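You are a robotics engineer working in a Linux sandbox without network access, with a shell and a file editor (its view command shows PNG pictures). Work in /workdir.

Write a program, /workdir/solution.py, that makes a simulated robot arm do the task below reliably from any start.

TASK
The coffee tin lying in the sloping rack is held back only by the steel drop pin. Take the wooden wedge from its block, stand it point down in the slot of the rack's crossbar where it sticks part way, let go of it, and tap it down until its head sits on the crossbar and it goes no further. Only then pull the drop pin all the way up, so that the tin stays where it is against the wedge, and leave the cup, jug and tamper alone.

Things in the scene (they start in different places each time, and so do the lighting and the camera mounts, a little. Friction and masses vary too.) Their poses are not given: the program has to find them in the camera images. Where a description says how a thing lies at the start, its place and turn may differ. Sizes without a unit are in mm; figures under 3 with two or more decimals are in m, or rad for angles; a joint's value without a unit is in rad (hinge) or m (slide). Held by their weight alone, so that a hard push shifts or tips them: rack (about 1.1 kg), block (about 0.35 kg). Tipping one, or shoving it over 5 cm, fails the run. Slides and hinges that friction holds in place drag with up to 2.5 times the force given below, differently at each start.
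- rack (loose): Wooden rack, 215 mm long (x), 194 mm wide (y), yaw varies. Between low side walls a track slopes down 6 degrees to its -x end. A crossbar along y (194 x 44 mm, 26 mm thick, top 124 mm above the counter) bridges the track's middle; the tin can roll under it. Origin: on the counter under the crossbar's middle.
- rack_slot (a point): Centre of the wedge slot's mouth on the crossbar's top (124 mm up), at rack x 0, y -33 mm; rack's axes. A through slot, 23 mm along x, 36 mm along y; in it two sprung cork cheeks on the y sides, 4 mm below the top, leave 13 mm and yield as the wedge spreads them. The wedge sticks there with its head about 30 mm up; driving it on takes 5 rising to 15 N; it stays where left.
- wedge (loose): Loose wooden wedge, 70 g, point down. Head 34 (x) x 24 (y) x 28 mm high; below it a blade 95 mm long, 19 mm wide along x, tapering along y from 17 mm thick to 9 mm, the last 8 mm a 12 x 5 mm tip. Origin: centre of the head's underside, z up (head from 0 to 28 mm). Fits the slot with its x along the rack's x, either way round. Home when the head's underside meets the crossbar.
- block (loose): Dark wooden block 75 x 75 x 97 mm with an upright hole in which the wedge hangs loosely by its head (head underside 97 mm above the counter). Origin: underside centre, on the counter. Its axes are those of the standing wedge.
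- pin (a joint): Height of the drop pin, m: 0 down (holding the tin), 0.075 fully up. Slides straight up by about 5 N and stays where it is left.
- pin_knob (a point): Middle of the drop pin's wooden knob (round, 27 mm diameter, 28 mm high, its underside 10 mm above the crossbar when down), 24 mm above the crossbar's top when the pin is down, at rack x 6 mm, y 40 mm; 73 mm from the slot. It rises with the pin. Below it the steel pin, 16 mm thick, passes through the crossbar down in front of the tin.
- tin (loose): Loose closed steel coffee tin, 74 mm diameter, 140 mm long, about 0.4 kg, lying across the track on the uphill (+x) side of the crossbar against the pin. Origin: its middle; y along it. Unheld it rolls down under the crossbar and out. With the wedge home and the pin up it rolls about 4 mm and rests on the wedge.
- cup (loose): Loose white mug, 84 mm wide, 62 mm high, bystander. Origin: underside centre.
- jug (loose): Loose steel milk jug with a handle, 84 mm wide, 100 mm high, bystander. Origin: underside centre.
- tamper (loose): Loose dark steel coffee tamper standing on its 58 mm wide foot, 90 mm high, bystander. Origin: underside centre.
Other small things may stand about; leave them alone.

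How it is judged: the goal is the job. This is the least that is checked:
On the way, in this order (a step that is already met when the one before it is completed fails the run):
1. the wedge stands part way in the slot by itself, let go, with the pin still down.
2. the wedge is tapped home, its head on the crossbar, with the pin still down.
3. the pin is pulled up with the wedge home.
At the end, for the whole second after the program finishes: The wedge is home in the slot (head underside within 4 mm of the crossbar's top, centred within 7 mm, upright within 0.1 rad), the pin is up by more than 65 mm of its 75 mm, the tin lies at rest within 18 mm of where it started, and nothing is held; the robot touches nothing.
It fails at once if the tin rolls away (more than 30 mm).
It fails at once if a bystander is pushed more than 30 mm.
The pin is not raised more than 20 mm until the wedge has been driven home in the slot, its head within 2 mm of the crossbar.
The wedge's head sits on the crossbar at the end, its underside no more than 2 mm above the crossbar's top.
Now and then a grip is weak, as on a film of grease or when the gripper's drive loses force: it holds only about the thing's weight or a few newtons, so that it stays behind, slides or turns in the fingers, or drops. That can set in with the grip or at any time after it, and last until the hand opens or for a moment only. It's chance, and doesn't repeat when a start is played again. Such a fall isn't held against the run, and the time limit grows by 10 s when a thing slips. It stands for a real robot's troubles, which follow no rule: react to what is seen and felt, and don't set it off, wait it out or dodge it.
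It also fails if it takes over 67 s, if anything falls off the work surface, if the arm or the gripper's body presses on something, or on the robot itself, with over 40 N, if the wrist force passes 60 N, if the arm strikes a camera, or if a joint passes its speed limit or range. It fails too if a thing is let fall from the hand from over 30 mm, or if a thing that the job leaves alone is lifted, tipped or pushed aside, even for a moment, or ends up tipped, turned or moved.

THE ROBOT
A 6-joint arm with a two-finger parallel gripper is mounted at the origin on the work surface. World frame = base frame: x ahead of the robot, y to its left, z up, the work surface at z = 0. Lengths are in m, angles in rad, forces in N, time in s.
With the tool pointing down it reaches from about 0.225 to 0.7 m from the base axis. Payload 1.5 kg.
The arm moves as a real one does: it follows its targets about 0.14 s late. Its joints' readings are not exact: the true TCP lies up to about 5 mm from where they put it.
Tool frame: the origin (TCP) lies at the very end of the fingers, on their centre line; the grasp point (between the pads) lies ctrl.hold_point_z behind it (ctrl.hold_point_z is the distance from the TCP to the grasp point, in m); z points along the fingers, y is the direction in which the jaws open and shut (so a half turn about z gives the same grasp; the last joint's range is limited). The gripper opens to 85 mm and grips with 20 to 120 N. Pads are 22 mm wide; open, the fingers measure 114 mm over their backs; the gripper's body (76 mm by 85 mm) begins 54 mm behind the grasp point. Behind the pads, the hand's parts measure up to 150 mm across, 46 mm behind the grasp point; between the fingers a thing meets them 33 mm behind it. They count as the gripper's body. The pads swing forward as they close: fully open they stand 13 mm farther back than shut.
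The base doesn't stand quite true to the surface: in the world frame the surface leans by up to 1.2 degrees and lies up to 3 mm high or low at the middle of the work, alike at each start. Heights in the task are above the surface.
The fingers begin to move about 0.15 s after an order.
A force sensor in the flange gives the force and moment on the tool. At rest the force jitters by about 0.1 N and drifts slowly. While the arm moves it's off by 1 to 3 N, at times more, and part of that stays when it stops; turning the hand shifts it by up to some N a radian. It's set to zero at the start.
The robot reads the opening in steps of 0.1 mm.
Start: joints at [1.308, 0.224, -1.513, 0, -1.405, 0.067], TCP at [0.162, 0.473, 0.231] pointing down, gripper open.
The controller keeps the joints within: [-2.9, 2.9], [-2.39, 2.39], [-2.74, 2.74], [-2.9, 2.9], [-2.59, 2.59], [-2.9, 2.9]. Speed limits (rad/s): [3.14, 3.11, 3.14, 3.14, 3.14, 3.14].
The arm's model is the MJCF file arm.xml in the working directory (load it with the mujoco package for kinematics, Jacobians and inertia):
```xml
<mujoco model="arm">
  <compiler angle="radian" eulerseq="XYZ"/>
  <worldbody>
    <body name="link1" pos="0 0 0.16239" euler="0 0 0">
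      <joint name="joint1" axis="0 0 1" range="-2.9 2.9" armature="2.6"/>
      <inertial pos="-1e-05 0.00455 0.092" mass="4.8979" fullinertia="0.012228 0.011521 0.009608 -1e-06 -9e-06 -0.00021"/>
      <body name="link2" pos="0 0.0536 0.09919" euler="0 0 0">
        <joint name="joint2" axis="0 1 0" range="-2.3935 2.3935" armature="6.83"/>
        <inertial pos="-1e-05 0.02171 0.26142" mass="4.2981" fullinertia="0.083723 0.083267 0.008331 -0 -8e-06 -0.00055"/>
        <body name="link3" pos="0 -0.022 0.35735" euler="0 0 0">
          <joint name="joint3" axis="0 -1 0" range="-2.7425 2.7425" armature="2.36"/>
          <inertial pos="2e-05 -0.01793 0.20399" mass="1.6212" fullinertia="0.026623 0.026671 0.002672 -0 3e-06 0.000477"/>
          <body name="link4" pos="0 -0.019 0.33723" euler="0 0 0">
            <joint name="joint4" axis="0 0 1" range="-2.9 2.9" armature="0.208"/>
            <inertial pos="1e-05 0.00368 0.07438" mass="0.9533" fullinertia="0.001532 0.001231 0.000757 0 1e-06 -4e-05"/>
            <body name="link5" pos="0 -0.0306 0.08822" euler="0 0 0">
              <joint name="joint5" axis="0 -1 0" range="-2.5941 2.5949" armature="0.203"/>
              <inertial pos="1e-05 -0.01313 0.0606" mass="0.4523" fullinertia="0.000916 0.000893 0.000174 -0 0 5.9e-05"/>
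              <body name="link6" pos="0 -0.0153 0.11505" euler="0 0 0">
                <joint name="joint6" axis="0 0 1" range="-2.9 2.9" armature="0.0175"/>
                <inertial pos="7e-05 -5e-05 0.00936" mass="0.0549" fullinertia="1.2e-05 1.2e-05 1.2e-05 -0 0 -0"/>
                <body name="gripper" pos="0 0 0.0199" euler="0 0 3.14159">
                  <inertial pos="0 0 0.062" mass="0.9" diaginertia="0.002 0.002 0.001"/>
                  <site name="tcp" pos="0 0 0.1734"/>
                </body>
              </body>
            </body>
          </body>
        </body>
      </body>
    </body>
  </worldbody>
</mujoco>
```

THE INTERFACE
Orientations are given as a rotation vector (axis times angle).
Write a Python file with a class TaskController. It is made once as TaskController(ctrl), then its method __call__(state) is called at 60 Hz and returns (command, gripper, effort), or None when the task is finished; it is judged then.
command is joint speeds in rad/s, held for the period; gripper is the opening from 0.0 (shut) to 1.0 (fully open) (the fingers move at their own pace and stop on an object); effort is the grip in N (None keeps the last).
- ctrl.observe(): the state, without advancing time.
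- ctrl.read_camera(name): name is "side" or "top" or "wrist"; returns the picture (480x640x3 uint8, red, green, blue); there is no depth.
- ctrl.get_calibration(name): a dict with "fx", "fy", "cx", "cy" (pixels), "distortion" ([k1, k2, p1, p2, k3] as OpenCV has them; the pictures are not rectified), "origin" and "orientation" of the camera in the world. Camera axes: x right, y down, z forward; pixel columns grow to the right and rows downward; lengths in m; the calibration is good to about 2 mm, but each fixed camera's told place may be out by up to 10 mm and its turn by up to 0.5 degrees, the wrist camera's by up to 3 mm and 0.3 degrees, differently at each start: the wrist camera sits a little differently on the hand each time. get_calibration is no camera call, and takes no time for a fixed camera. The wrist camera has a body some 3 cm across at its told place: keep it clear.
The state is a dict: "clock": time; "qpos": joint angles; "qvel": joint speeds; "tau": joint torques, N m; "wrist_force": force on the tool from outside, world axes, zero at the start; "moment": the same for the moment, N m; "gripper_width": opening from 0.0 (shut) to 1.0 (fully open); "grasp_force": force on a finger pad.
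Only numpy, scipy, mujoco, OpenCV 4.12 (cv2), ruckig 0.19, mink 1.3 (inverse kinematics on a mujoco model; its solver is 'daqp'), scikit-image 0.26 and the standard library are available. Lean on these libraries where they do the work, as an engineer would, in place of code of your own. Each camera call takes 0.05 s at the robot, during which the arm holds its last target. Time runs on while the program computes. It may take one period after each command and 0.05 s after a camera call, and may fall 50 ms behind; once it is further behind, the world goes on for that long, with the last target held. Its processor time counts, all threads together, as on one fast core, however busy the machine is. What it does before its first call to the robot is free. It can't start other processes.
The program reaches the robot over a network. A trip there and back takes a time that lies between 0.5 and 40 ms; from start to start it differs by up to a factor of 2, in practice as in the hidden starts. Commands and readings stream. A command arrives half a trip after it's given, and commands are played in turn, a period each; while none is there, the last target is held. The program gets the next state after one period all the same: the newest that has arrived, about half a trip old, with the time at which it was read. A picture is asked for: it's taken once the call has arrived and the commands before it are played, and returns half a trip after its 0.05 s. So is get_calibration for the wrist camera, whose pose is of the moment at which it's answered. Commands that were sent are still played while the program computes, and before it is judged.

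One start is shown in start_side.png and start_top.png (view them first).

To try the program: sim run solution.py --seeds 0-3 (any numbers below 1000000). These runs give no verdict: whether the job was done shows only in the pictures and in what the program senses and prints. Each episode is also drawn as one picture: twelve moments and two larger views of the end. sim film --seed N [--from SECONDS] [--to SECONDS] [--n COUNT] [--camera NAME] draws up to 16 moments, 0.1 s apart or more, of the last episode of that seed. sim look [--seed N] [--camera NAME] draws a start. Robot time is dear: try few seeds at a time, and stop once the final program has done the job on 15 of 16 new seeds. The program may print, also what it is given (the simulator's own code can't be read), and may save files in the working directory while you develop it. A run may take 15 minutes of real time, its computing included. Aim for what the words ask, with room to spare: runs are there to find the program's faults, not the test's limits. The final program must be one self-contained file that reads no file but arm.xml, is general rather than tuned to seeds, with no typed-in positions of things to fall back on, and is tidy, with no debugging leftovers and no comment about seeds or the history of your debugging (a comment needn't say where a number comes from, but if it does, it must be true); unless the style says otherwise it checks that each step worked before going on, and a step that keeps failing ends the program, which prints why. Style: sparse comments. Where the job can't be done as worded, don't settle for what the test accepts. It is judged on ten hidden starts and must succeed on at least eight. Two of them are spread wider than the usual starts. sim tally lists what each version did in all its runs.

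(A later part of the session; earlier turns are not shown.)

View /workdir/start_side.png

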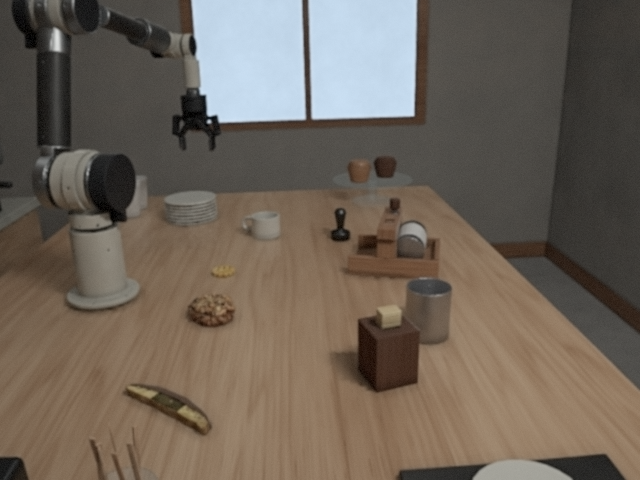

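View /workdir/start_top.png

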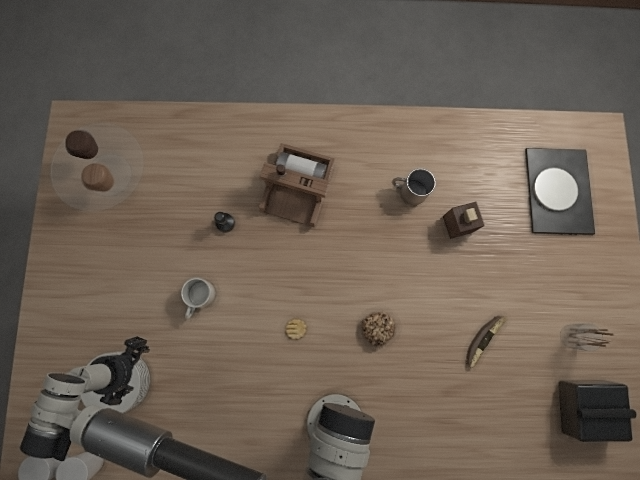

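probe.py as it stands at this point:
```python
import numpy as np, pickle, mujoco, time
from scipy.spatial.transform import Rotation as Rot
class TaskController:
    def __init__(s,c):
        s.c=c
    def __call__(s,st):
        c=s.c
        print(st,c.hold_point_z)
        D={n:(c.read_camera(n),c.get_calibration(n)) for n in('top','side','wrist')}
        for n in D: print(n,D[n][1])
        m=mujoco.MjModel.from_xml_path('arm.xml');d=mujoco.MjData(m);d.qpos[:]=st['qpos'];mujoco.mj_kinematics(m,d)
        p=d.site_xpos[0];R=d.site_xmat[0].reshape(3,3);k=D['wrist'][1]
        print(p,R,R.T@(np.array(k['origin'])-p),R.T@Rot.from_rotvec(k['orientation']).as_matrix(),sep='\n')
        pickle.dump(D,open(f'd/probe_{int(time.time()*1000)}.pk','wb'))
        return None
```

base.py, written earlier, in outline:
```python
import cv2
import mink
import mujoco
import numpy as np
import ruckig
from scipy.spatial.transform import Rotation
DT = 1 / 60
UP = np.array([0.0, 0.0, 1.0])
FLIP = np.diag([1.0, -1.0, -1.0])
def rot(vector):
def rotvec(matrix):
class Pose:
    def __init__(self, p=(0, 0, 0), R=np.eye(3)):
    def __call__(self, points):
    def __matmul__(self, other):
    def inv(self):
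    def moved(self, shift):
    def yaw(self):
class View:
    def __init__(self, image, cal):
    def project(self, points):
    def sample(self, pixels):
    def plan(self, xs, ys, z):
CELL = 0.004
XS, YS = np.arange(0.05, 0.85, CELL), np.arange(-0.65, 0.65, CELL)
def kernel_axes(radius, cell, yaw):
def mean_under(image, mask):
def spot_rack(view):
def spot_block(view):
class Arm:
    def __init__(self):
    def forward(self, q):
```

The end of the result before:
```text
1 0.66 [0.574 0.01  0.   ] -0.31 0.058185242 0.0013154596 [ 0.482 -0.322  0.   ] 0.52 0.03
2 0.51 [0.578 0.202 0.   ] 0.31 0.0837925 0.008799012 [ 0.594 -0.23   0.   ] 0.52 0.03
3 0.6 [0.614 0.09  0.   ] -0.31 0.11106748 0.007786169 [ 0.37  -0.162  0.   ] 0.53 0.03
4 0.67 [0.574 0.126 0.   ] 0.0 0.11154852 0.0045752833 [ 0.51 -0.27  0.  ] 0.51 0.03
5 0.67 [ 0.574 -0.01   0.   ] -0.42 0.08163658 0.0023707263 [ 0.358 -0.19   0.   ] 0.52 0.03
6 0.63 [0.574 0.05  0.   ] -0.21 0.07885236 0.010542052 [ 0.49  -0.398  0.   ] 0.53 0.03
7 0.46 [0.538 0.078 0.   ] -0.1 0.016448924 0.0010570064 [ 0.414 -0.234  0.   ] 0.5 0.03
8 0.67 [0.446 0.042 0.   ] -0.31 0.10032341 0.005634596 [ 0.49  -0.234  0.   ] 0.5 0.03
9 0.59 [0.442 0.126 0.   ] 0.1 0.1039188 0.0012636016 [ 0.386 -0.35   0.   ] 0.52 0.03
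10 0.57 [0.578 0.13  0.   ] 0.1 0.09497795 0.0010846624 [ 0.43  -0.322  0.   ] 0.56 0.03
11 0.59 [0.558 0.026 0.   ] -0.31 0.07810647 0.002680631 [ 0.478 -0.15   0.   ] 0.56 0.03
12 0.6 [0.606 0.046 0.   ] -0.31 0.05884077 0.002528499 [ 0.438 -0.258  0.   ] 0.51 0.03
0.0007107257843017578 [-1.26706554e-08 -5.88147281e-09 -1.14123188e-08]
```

```bash
cd /workdir; cat base.py > probe.py; cat >> probe.py <<'E'

import pickle,time
def down(p,yaw): return Pose(p,rot(yaw*UP)@FLIP)
class TaskController:
    def __init__(s,c):
        s.c=c; s.arm=Arm(); s.gen=s.run(); s.q=None; s.open=1.0; s.log=[]; s.pics=[]
    def __call__(s,st):
        s.st=st
        if s.q is None: s.q=st['qpos'].copy(); s.target=s.arm.forward(s.q)
        try: next(s.gen)
        except StopIteration:
            pickle.dump((s.log,s.pics),open(f'd/col_{s.tag}.pk','wb')); return None
        v=np.clip((s.arm.inverse(s.target,s.q)-s.q)/DT,-2,2); s.q=s.q+v*DT
        s.log.append((dict(st),s.q.copy()))
        return v,s.open,40
    def move(s,g,T):
        a=s.target; w=rotvec(g.R@a.R.T); n=int(T*60)
        for i in range(1,n+1):
            u=i/n;u=u**3*(10-15*u+6*u*u); s.target=Pose(a.p+u*(g.p-a.p),rot(u*w)@a.R); yield
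        for i in range(30): yield
    def snap(s,n='wrist'):
        im=s.c.read_camera(n);k=s.c.get_calibration(n);s.pics.append((n,im,k,dict(s.st)));return View(im,k)
    def run(s):
        v=s.snap('top');s.snap('side');s.snap()
        r=spot_rack(v)[1];b=spot_block(v)[1]; s.tag=int(r.p[1]*1000); print(r.p,r.yaw,b.p)
        yield from s.move(down(r([0,0,.25]),r.yaw),2.2); s.snap()
        s.open=0
        yield from s.move(down(r([0,-.033,.2]),r.yaw),.7); s.snap()
        s.open=.6
        by=np.arctan2(b.p[1],b.p[0])
        yield from s.move(down(b([0,0,.21]),by),1.5); s.snap()
        yield from s.move(down(b([0,0,.15]),by),.7); s.snap()
E
sim run probe.py --seeds 0; sim run probe.py --seeds 6; python -c "
import pickle,glob,cv2,numpy as np
R=[]
for f in sorted(glob.glob('d/col*')):
    l,p=pickle.load(open(f,'rb'));R.append(np.vstack([x[1][...,::-1] for x in p[3:]]));print(f)
cv2.imwrite('m.png',np.hstack(R))"
```

View /workdir/m.png

```text
seed 0: ran (9.26 s, 0.47 s of it while the program computed)
  peaks (forces smoothed over 0.04 s; joint_speed as a share of its limit): {'wrist_N': 1.04, 'joint_speed': 0.39}
  printed:
    [ 0.582 -0.006  0.   ] -0.3141592653589793 [ 0.502 -0.338  0.   ]
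seed 0 drawn, picture: /workdir/pics/film_3_0.png
1 run
seed 6: ran (9.27 s, 0.48 s of it while the program computed)
  peaks (forces smoothed over 0.04 s; joint_speed as a share of its limit): {'wrist_N': 1.0, 'joint_speed': 0.34}
  printed:
    [0.546 0.058 0.   ] -0.10471975511965978 [ 0.442 -0.258  0.   ]
seed 6 drawn, picture: /workdir/pics/film_4_6.png
1 run
d/col_-5.pk
d/col_58.pk
```

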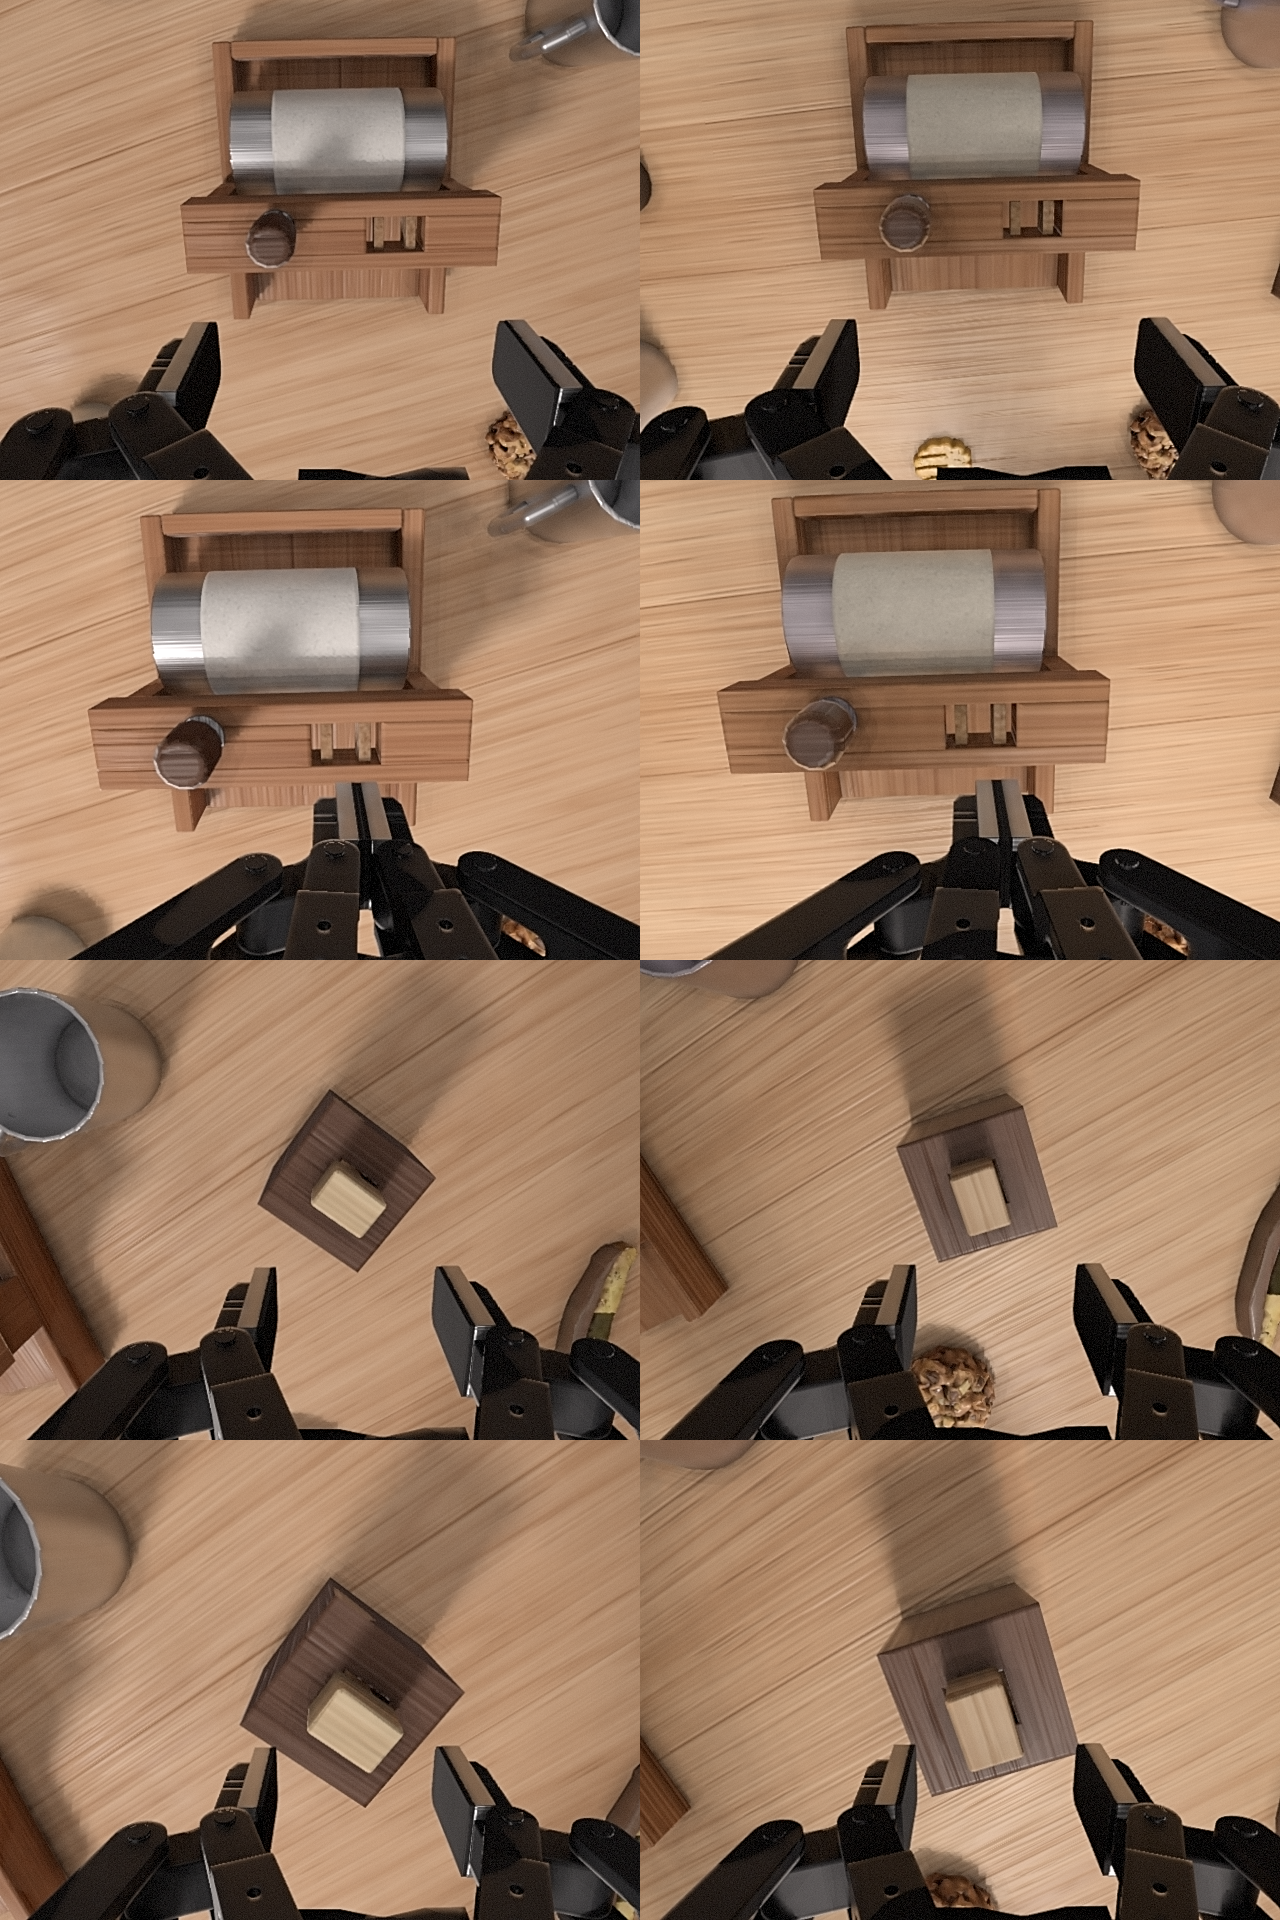

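```bash
cd /workdir; cat > t3.py <<'E'
from base import *
import pickle,glob
np.set_printoptions(precision=4,suppress=True,linewidth=150)
a=Arm();R=[]
for f in sorted(glob.glob('d/col*')):
    l,p=pickle.load(open(f,'rb'))
    for st,q in l[::25]:
        print(round(st['clock'],2),(a.forward(st['qpos']).p-a.forward(q).p)*1000,st['wrist_force'],round(st['gripper_width'],3),st['grasp_force'])
    for n,im,k,st in p[2:]:
        v=View(im,k);T=a.forward(st['qpos']);C=T.inv()@v.pose;print(C.p,rotvec(C.R),v.project(T([[.011,0,0],[.011,0,-.0375]])).ravel())
    z=lambda im,x,y:cv2.resize(im[y:y+160,x:x+200,::-1],None,fx=4,fy=4,interpolation=cv2.INTER_CUBIC)
    R.append(np.vstack([z(p[4][1],250,215),z(p[4][1],80,190),z(p[6][1],250,200)]))
cv2.imwrite('m.png',np.hstack(R))
E
python t3.py
```

View /workdir/m.png

```text
0.0 [-0.0018  0.0021 -0.0001] [0. 0. 0.] 1.001 0.0
1.05 [-16.1696  18.0694  -0.8988] [-0.7039  0.7403 -0.5674] 1.001 0.0
1.47 [-43.7915  50.1843  -1.5347] [ 0.4957  0.4749 -0.4875] 1.001 0.0
1.88 [-53.6551  60.9714  -1.7275] [ 3.1816 -2.2677 -0.6281] 1.001 0.0
2.3 [-34.8588  39.2835   0.5422] [ 3.7766 -3.0967  0.4686] 1.001 0.0
2.72 [-6.4612  5.7415  1.1359] [ 3.9106 -4.3552 -1.1185] 1.001 0.0
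3.13 [-0.1067  0.3115  0.8498] [ 4.01   -5.0939 -0.7814] 1.001 0.0
3.61 [ 2.3014  5.8347 11.0811] [ 3.3406 -5.0789 -1.1199] 0.909 0.0
4.03 [1.2579 4.5562 5.8442] [ 3.6265 -4.7538 -0.6272] 0.174 0.0
4.44 [0.4614 0.0179 0.753 ] [ 4.0188 -5.3684 -0.672 ] 0.0 0.0
4.92 [ 3.1885 12.6594  0.1389] [ 4.434 -4.386 -0.024] 0.184 0.0
5.33 [12.7901 51.792  -0.9675] [ 3.6137 -5.1282 -0.4622] 0.601 0.0
5.75 [ 9.5552 40.9716  0.9264] [ 3.7453 -7.1633  0.2483] 0.601 0.0
6.17 [0.3369 1.8679 1.1142] [ 3.1526 -6.8348  0.2943] 0.601 0.0
6.58 [0.4607 0.3147 0.6835] [ 3.6564 -6.3995 -0.0179] 0.601 0.0
7.06 [ 1.7038 -1.1325 25.0365] [ 3.0534 -6.5719  1.3769] 0.601 0.0
7.47 [-0.1069 -0.0688  1.8182] [ 3.8463 -6.6741 -0.7957] 0.601 0.0
7.89 [ 0.1623 -0.5229  0.6684] [ 4.1881 -6.1914 -0.0214] 0.601 0.0
[ 0.076  -0.0112 -0.1433] [-0.2343 -0.234   1.5589] [356.4481 292.5395 366.3845 353.2906]
[ 0.0761 -0.0112 -0.1433] [-0.2343 -0.234   1.5589] [356.4239 292.6767 366.3563 353.4617]
[ 0.076  -0.0112 -0.1433] [-0.2342 -0.234   1.5589] [356.4411 292.5237 366.3706 353.2714]
[ 0.0761 -0.0112 -0.1433] [-0.2343 -0.234   1.5588] [356.415  292.5923 366.3449 353.3716]
[ 0.076  -0.0111 -0.1433] [-0.2343 -0.234   1.5589] [356.3574 292.5304 366.2692 353.2869]
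0.0 [-0.0017  0.0018 -0.0001] [0. 0. 0.] 1.001 0.0
1.07 [-14.8209  15.9769  -0.8209] [-1.0009  0.3473 -0.6049] 1.001 0.0
1.48 [-40.0389  43.3575  -1.5015] [-0.6295  0.0349  0.2146] 1.001 0.0
1.9 [-48.823   52.6574  -2.2849] [-0.056  -0.8986 -0.8107] 1.001 0.0
2.32 [-31.9792  33.7537   0.1331] [ 2.1597 -2.8679  0.326 ] 1.001 0.0
2.73 [-5.9949  4.9253  1.032 ] [ 2.1023 -2.9902 -0.7285] 1.001 0.0
3.15 [-0.0622  0.4172  0.7379] [ 1.5696 -2.8184  0.3887] 1.001 0.0
3.62 [ 1.0314  5.9687 11.0625] [ 1.3369 -3.0935  0.0352] 0.909 0.0
4.03 [0.4567 4.7093 8.6087] [ 1.4966 -3.7154 -0.2043] 0.174 0.0
4.45 [0.4755 0.0469 0.8123] [ 1.4988 -2.9892 -0.1602] 0.0 0.0
4.92 [ 4.315  11.965  -1.3059] [ 1.9067 -2.7037  0.2487] 0.184 0.0
5.34 [17.5418 48.6842 -2.8118] [ 1.9915 -2.4312 -1.6364] 0.601 0.0
5.76 [14.2077 38.5101 -2.6466] [-0.5275 -3.5677  0.9228] 0.601 0.0
6.17 [0.2463 1.9391 0.0262] [ 1.2308 -4.3882 -0.1541] 0.601 0.0
6.59 [0.4086 0.2238 0.4616] [ 0.8366 -3.6428 -0.1058] 0.601 0.0
7.07 [ 2.1414 -1.1595 24.89  ] [ 1.1089 -3.952   1.4557] 0.601 0.0
7.48 [ 0.0459 -0.1294  2.0032] [ 1.0301 -5.0976 -0.0668] 0.601 0.0
7.9 [ 0.2686 -0.5057  0.6798] [ 1.0855 -4.0327  0.6547] 0.601 0.0
[ 0.076  -0.0112 -0.1434] [-0.2342 -0.234   1.5588] [356.4553 292.5604 366.391  353.3059]
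[ 0.0761 -0.0112 -0.1433] [-0.2343 -0.234   1.5589] [356.4809 292.601  366.4265 353.3706]
[ 0.076  -0.0111 -0.1433] [-0.2342 -0.234   1.5589] [356.4204 292.5421 366.3449 353.2866]
[ 0.0761 -0.0112 -0.1434] [-0.2342 -0.234   1.5588] [356.4795 292.5645 366.4156 353.2983]
[ 0.076  -0.0111 -0.1433] [-0.2342 -0.234   1.5589] [356.4207 292.5181 366.3496 353.269 ]
```

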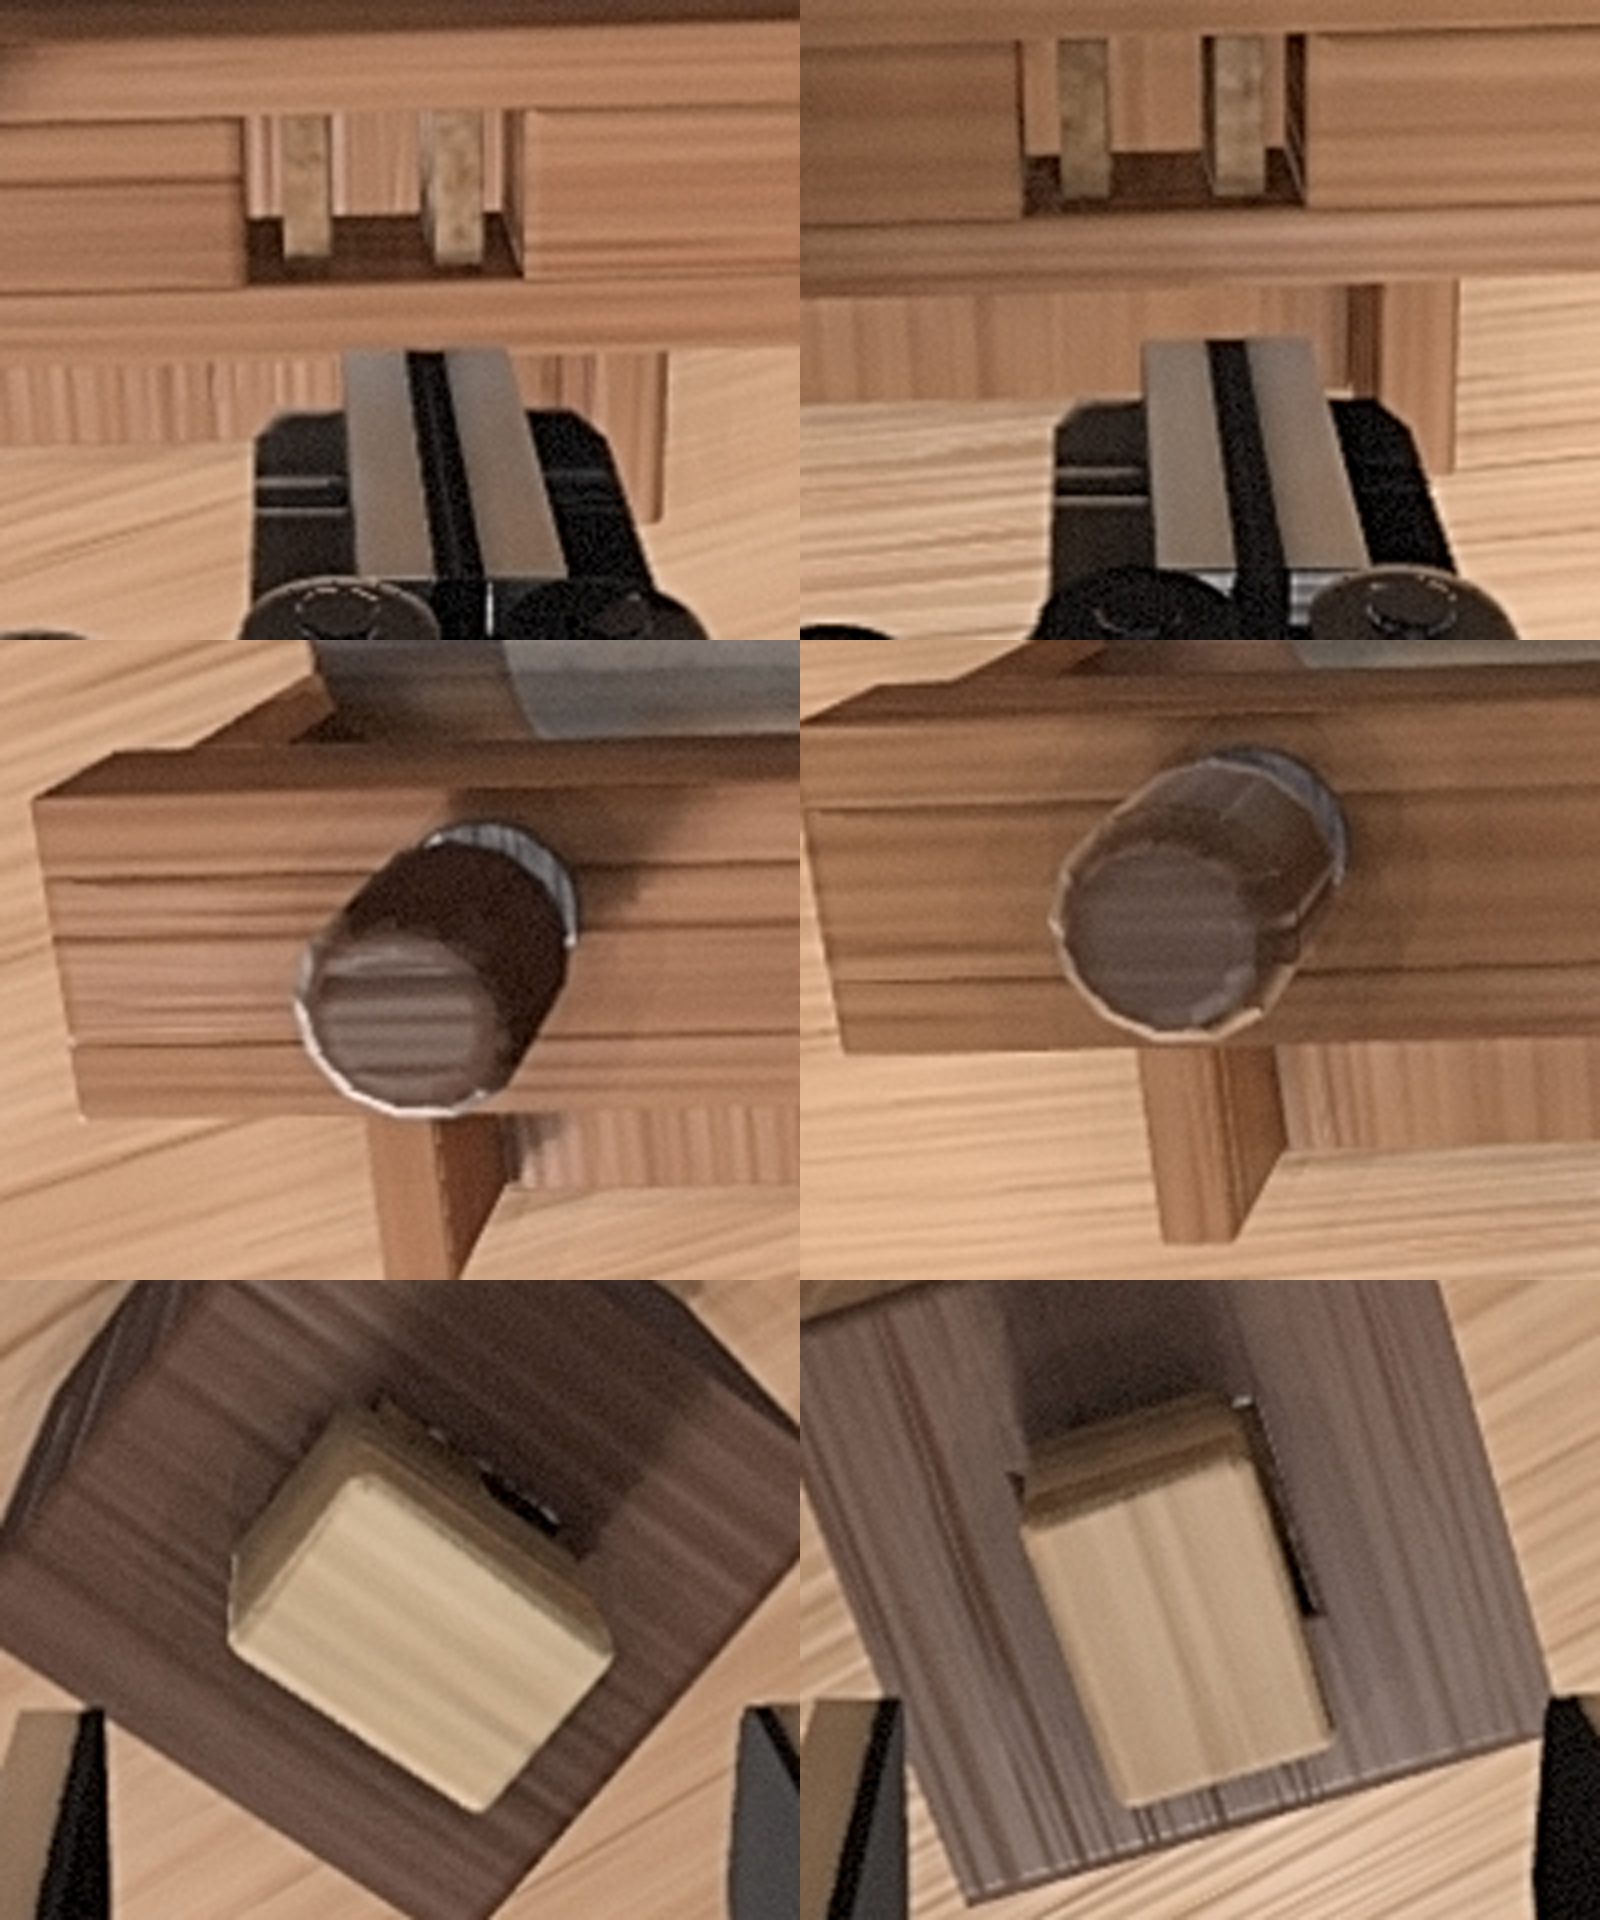

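```bash
cd /workdir; cat > fit.py <<'E'
from base import *
from itertools import product
from scipy.spatial import ConvexHull

def box(x, y, z):
    return np.array(list(product(x, y, z)), float) / 1000

def chamfered(x, y, z, c):
    cut = lambda span: (span[0] + c, span[1] - c)
    return np.vstack([box(x, cut(y), cut(z)), box(cut(x), y, cut(z)), box(cut(x), cut(y), z)])

class Shape:
    """A union of convex solids, with points spaced along their edges."""

    def __init__(self, solids, spacing, creases=True, lines=()):
        self.planes, rows = [], []
        edges = [(np.array(a) / 1000, np.array(b) / 1000, UP, UP) for a, b in lines]
        for corners in solids:
            hull = ConvexHull(corners)
            self.planes.append(np.unique(hull.equations.round(7), axis=0))
            for i, k in np.argwhere(hull.neighbors > np.arange(hull.nsimplex)[:, None]):
                m, n = hull.equations[[i, hull.neighbors[i, k]], :3]
                if m @ n < 0.9999:
                    edges.append((*corners[np.delete(hull.simplices[i], k)], m, n))
        for a, b, m, n in edges:
            length = np.linalg.norm(b - a)
            count = round(length / spacing)
            rows += [(a + (b - a) * (i + 0.5) / count, (b - a) / length, m, n) for i in range(count)]
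        self.points, self.along, self.left, self.right = np.array(rows).transpose(1, 0, 2)
        self.creases = creases

    def hides(self, points, eye, margin=-1e-5):
        hidden = np.zeros(len(points), bool)
        for planes in self.planes:
            height = points @ planes[:, :3].T + planes[:, 3] - margin
            climb = (eye - points) @ planes[:, :3].T + 1e-12
            cross = -height / climb
            hidden |= np.where(climb < 0, cross, 0).max(1).clip(0) < np.where(climb > 0, cross, 1).min(1)
        return hidden

    def visible(self, view, pose, blockers):
        eye = pose.inv()(view.pose.p)
        sight = eye - self.points
        outline = (sight * self.left).sum(1) * (sight * self.right).sum(1) < 0
        keep = (outline | self.creases) & ~self.hides(self.points, eye)
        world = pose(self.points)
        for shape, at in blockers:
            keep &= ~shape.hides(at.inv()(world), at.inv()(view.pose.p), 0.0015)
        keep &= (abs(view.project(world) - (320, 240)) < (312, 232)).all(1)
        outward = (self.left + self.right) * outline[:, None]
        return self.points[keep], self.along[keep], outward[keep]


def edge_pixels(view, pose, points, along, outward):
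    pixel = view.project(pose(points))
    tangent = view.project(pose(points + 0.001 * along)) - pixel
    tangent /= np.linalg.norm(tangent, axis=1, keepdims=True)
    normal = tangent[:, ::-1] * (1, -1)
    side = np.sign(((view.project(pose(points + 0.001 * outward)) - pixel) * normal).sum(1))
    return pixel, tangent, normal, side


def edge_strength(step, polarity):
    """step: colour change across an edge; polarity: the sign its redness should have, 0 for either."""
    red = np.where(polarity == 0, abs(step[..., 1]), np.maximum(step[..., 1] * polarity, 0))
    return np.sqrt(step[..., 0] ** 2 + (6 * red) ** 2 + (1.5 * step[..., 2]) ** 2)


def search(view, shape, guesses, shifts, blockers=()):
    best = (-1, None)
    for guess in guesses:
        points, along, outward = shape.visible(view, guess, blockers)
        if len(points) < 8:
            continue
        _, _, normal, side = edge_pixels(view, guess, points, along, outward)
        pixel = view.project(guess(points) + shifts[:, None])
        strength = edge_strength(view.sample(pixel + 3 * normal) - view.sample(pixel - 3 * normal), side * shape.polarity)
        score = (strength / (strength + 0.4)).mean(1)
        if score.max() > best[0]:
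            best = (score.max(), guess.moved(shifts[score.argmax()]))
    return best


def refine(view, shape, pose, spread, blockers=(), prior=None, windows=(4, 3, 2.5, 2, 1.5, 1.5)):
    prior = prior or pose
    offsets = np.arange(-10, 10.1, 0.5)
    stiffness = np.diag(1 / np.square(spread))
    for window in windows:
        points, along, outward = shape.visible(view, pose, blockers)
        if len(points) < 8:
            return pose, 0.0
        pixel, tangent, normal, side = edge_pixels(view, pose, points, along, outward)
        across = pixel[:, None] + offsets[:, None] * normal[:, None]
        profile = np.mean([view.sample(across + s * tangent[:, None]) for s in (-3, -1.5, 0, 1.5, 3)], 0)
        strength = edge_strength(profile[:, 4:] - profile[:, :-4], side[:, None] * shape.polarity)
        peaks = strength[:, 1:-1] * (strength[:, 1:-1] >= np.maximum(strength[:, 2:], strength[:, :-2]))
        pick = (peaks * np.exp(-0.5 * (offsets[3:-3] / window) ** 2)).argmax(1)
        a, b, c = (strength[np.arange(len(pick)), pick + i] for i in range(3))
        miss = offsets[3:-3][pick] + np.clip(0.25 * (c - a) / (2 * b - a - c + 1e-9), -0.25, 0.25)
        nudge = lambda d: pose @ Pose(d[:3], rot(d[3:]))
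        slope = np.stack([((view.project(nudge(d)(points)) - pixel) * normal).sum(1) for d in 1e-4 * np.eye(6)], 1) / 1e-4
        home = pose.inv() @ prior
        pull, step = stiffness @ np.r_[home.p, rotvec(home.R)], np.zeros(6)
        for _ in range(4):
            weight = 0.3 * b / (b + 0.15) / (1 + ((miss - slope @ step) / (0.5 * window)) ** 2)
            step = np.linalg.solve(slope.T * weight @ slope + stiffness, slope.T @ (weight * miss) + pull)
        pose = nudge(step)
    return pose, np.mean((abs(miss - slope @ step) < 1.5) & (b > 0.06))

def square(reach, step):
    s = np.arange(-reach, reach + step / 2, step)
    return np.array(list(product(s, s, [0])))

def turned(pose, angles):
    return [Pose(pose.p, rot(a * UP) @ pose.R) for a in angles]

def draw(view, items, c=None, half=(200,150), k=3):
    im=cv2.resize(view.image[...,::-1],None,fx=k,fy=k,interpolation=cv2.INTER_CUBIC)
    for sh,po,bl in items:
        P=view.project(po(sh.visible(view,po,bl)[0]))
        for p in P: cv2.circle(im,tuple((((p+.5)*k-.5)*16).astype(int)),24,(0,255,0),-1,cv2.LINE_AA,4)
    if c is None: c=(P.max(0)+P.min(0))/2 if len(P) else (320,240)
    x,y=np.clip(c,half,np.array([640,480])-half).astype(int)
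    return im[(y-half[1])*k:(y+half[1])*k,(x-half[0])*k:(x+half[0])*k]
E
cat > t4.py <<'E'
from fit import *
import pickle,glob,time
np.set_printoptions(precision=4,suppress=True,linewidth=150)
L=[((x,-51,124),(x,-15,124)) for x in(-11.5,11.5)]+[((-11.5,y,124),(11.5,y,124)) for y in(-51,-15)]
RACK=Shape([box((-22,22),(-97,97),(98,124))],.005,lines=L);RACK.polarity=0
BLOCK=Shape([box((-37.5,37.5),(-37.5,37.5),(0,97))],.006);BLOCK.polarity=-1
HEAD=Shape([chamfered((-17,17),(-12,12),(0,28),1.5)],.003,creases=False);HEAD.polarity=1
R=[]
clicks={0:[[(213,42),(454,38),(233,318),(445,313),(230,41),(438,38),(250,318),(427,313)],[(140,36),(425,28),(176,351),None,(161,35),(403,29),(195,350),None]]}
for j,f in enumerate(sorted(glob.glob('d/col*'))):
    l,p=pickle.load(open(f,'rb'));V=[View(x[1],x[2]) for x in p]
    r=spot_rack(V[0])[1];b=spot_block(V[0])[1];row=[]
    for i,v in enumerate(V[3:5]):
        t=time.time();s,g=search(v,RACK,turned(r,np.arange(-.12,.13,.03)),square(.03,.002));t1=time.time()
        g,q=refine(v,RACK,g,[.02,.02,.006,.02,.02,.1]);print('rack',s,g.p,rotvec(g.R),q,t1-t,time.time()-t1)
        if i==0:row.append(draw(v,[(RACK,g,())],k=2))
        if j==0:
            for z in (.04,.05,.06):
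                o=[]
                for c in clicks[0][i]:
                    if c is None: continue
                    n=cv2.undistortPoints(np.array([[c]],float),np.array([[v.focal[0],0,v.centre[0]],[0,v.focal[1],v.centre[1]],[0,0,1]]),v.distortion).ravel();C=g.inv()@v.pose;d=C.R@np.r_[n,1];o.append(((C.p+d*(z-C.p[2])/d[2])[:2]*1000).round(1))
                print(z,*o)
    for v in V[5:7]:
        s,g=search(v,BLOCK,turned(b,np.radians(np.arange(0,90,4))),square(.03,.002))
        g,q=refine(v,BLOCK,g,[.02,.02,.006,.02,.02,.1]);print('block',s,g([0,0,.097]),rotvec(g.R),q)
        s,h=search(v,HEAD,turned(g@Pose([0,0,.097]),[0,np.pi/2]),square(.005,.001))
        h,q=refine(v,HEAD,h,[.02,.02,.003,.02,.02,.1]);print('head',s,(g.inv()@h).p,rotvec(h.R),q)
        row.append(draw(v,[(BLOCK,g,()),(HEAD,h,())],half=(100,75),k=4))
    R.append(np.vstack(row))
cv2.imwrite('m.png',np.hstack(R))
E
python t4.py
```

View /workdir/m.png

```text
rack 0.49102296824398445 [ 0.5691 -0.0009 -0.0047] [ 0.009   0.0247 -0.2896] 0.8816568047337278 0.2531561851501465 0.016986608505249023
0.04 [124.   87.2] [122.7 -87.1] [-93.5  88.7] [-93.9 -89.5] [124.2  74.9] [122.8 -75.4] [-93.9  74.4] [-93.4 -74.2]
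0.05 [122.7  85.1] [121.5 -84.4] [-88.7  86.6] [-89.1 -86.7] [123.   73.1] [121.6 -73. ] [-89.   72.6] [-88.6 -71.9]
0.06 [121.5  83. ] [120.3 -81.7] [-83.9  84.4] [-84.3 -83.9] [121.7  71.3] [120.4 -70.6] [-84.2  70.9] [-83.8 -69.5]
rack 0.4794042496170493 [ 0.5689 -0.0008 -0.0046] [ 0.0152  0.025  -0.2911] 0.8816568047337278 0.20902585983276367 0.01180410385131836
0.04 [123.9  88.8] [123.9 -88.7] [-94.4  88.9] [124.   75.5] [123.5 -74.9] [-93.8  74.7]
0.05 [122.5  85.2] [122.5 -86.5] [-88.8  85.4] [122.6  72.4] [122.1 -73.2] [-88.2  71.6]
0.06 [121.1  81.7] [121.1 -84.3] [-83.1  81.9] [121.2  69.3] [120.7 -71.5] [-82.6  68.5]
block 0.5455251222618533 [ 0.4974 -0.3373  0.0885] [0.0176 0.0073 0.3396] 0.9
head 0.7322801529449959 [ 0.0006 -0.0002  0.0988] [0.0126 0.0059 0.3454] 0.9444444444444444
block 0.4964467313652048 [ 0.4972 -0.3377  0.0891] [0.0188 0.0083 0.3427] 0.9666666666666667
head 0.7279832728883944 [ 0.0004 -0.0001  0.0981] [0.0177 0.0084 0.3454] 0.9629629629629629
rack 0.5325918657606558 [ 0.5437  0.0617 -0.0029] [ 0.0041  0.0189 -0.0758] 0.9408284023668639 0.27847933769226074 0.020055770874023438
rack 0.5103835597305072 [ 0.5438  0.0617 -0.0026] [ 0.0068  0.0186 -0.077 ] 0.9644970414201184 0.32027363777160645 0.019102811813354492
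block 0.5304432791610667 [ 0.441  -0.2549  0.0902] [ 0.0077 -0.005   1.3575] 1.0
head 0.6877468820470815 [-0.0001 -0.0006  0.0972] [0.007  0.0003 2.9186] 1.0
block 0.4935133648043812 [ 0.4415 -0.2554  0.0912] [0.0159 0.0014 1.3592] 0.9891304347826086
head 0.6615198759964536 [-0.0001  0.0002  0.0966] [0.0077 0.0091 2.9178] 1.0
```

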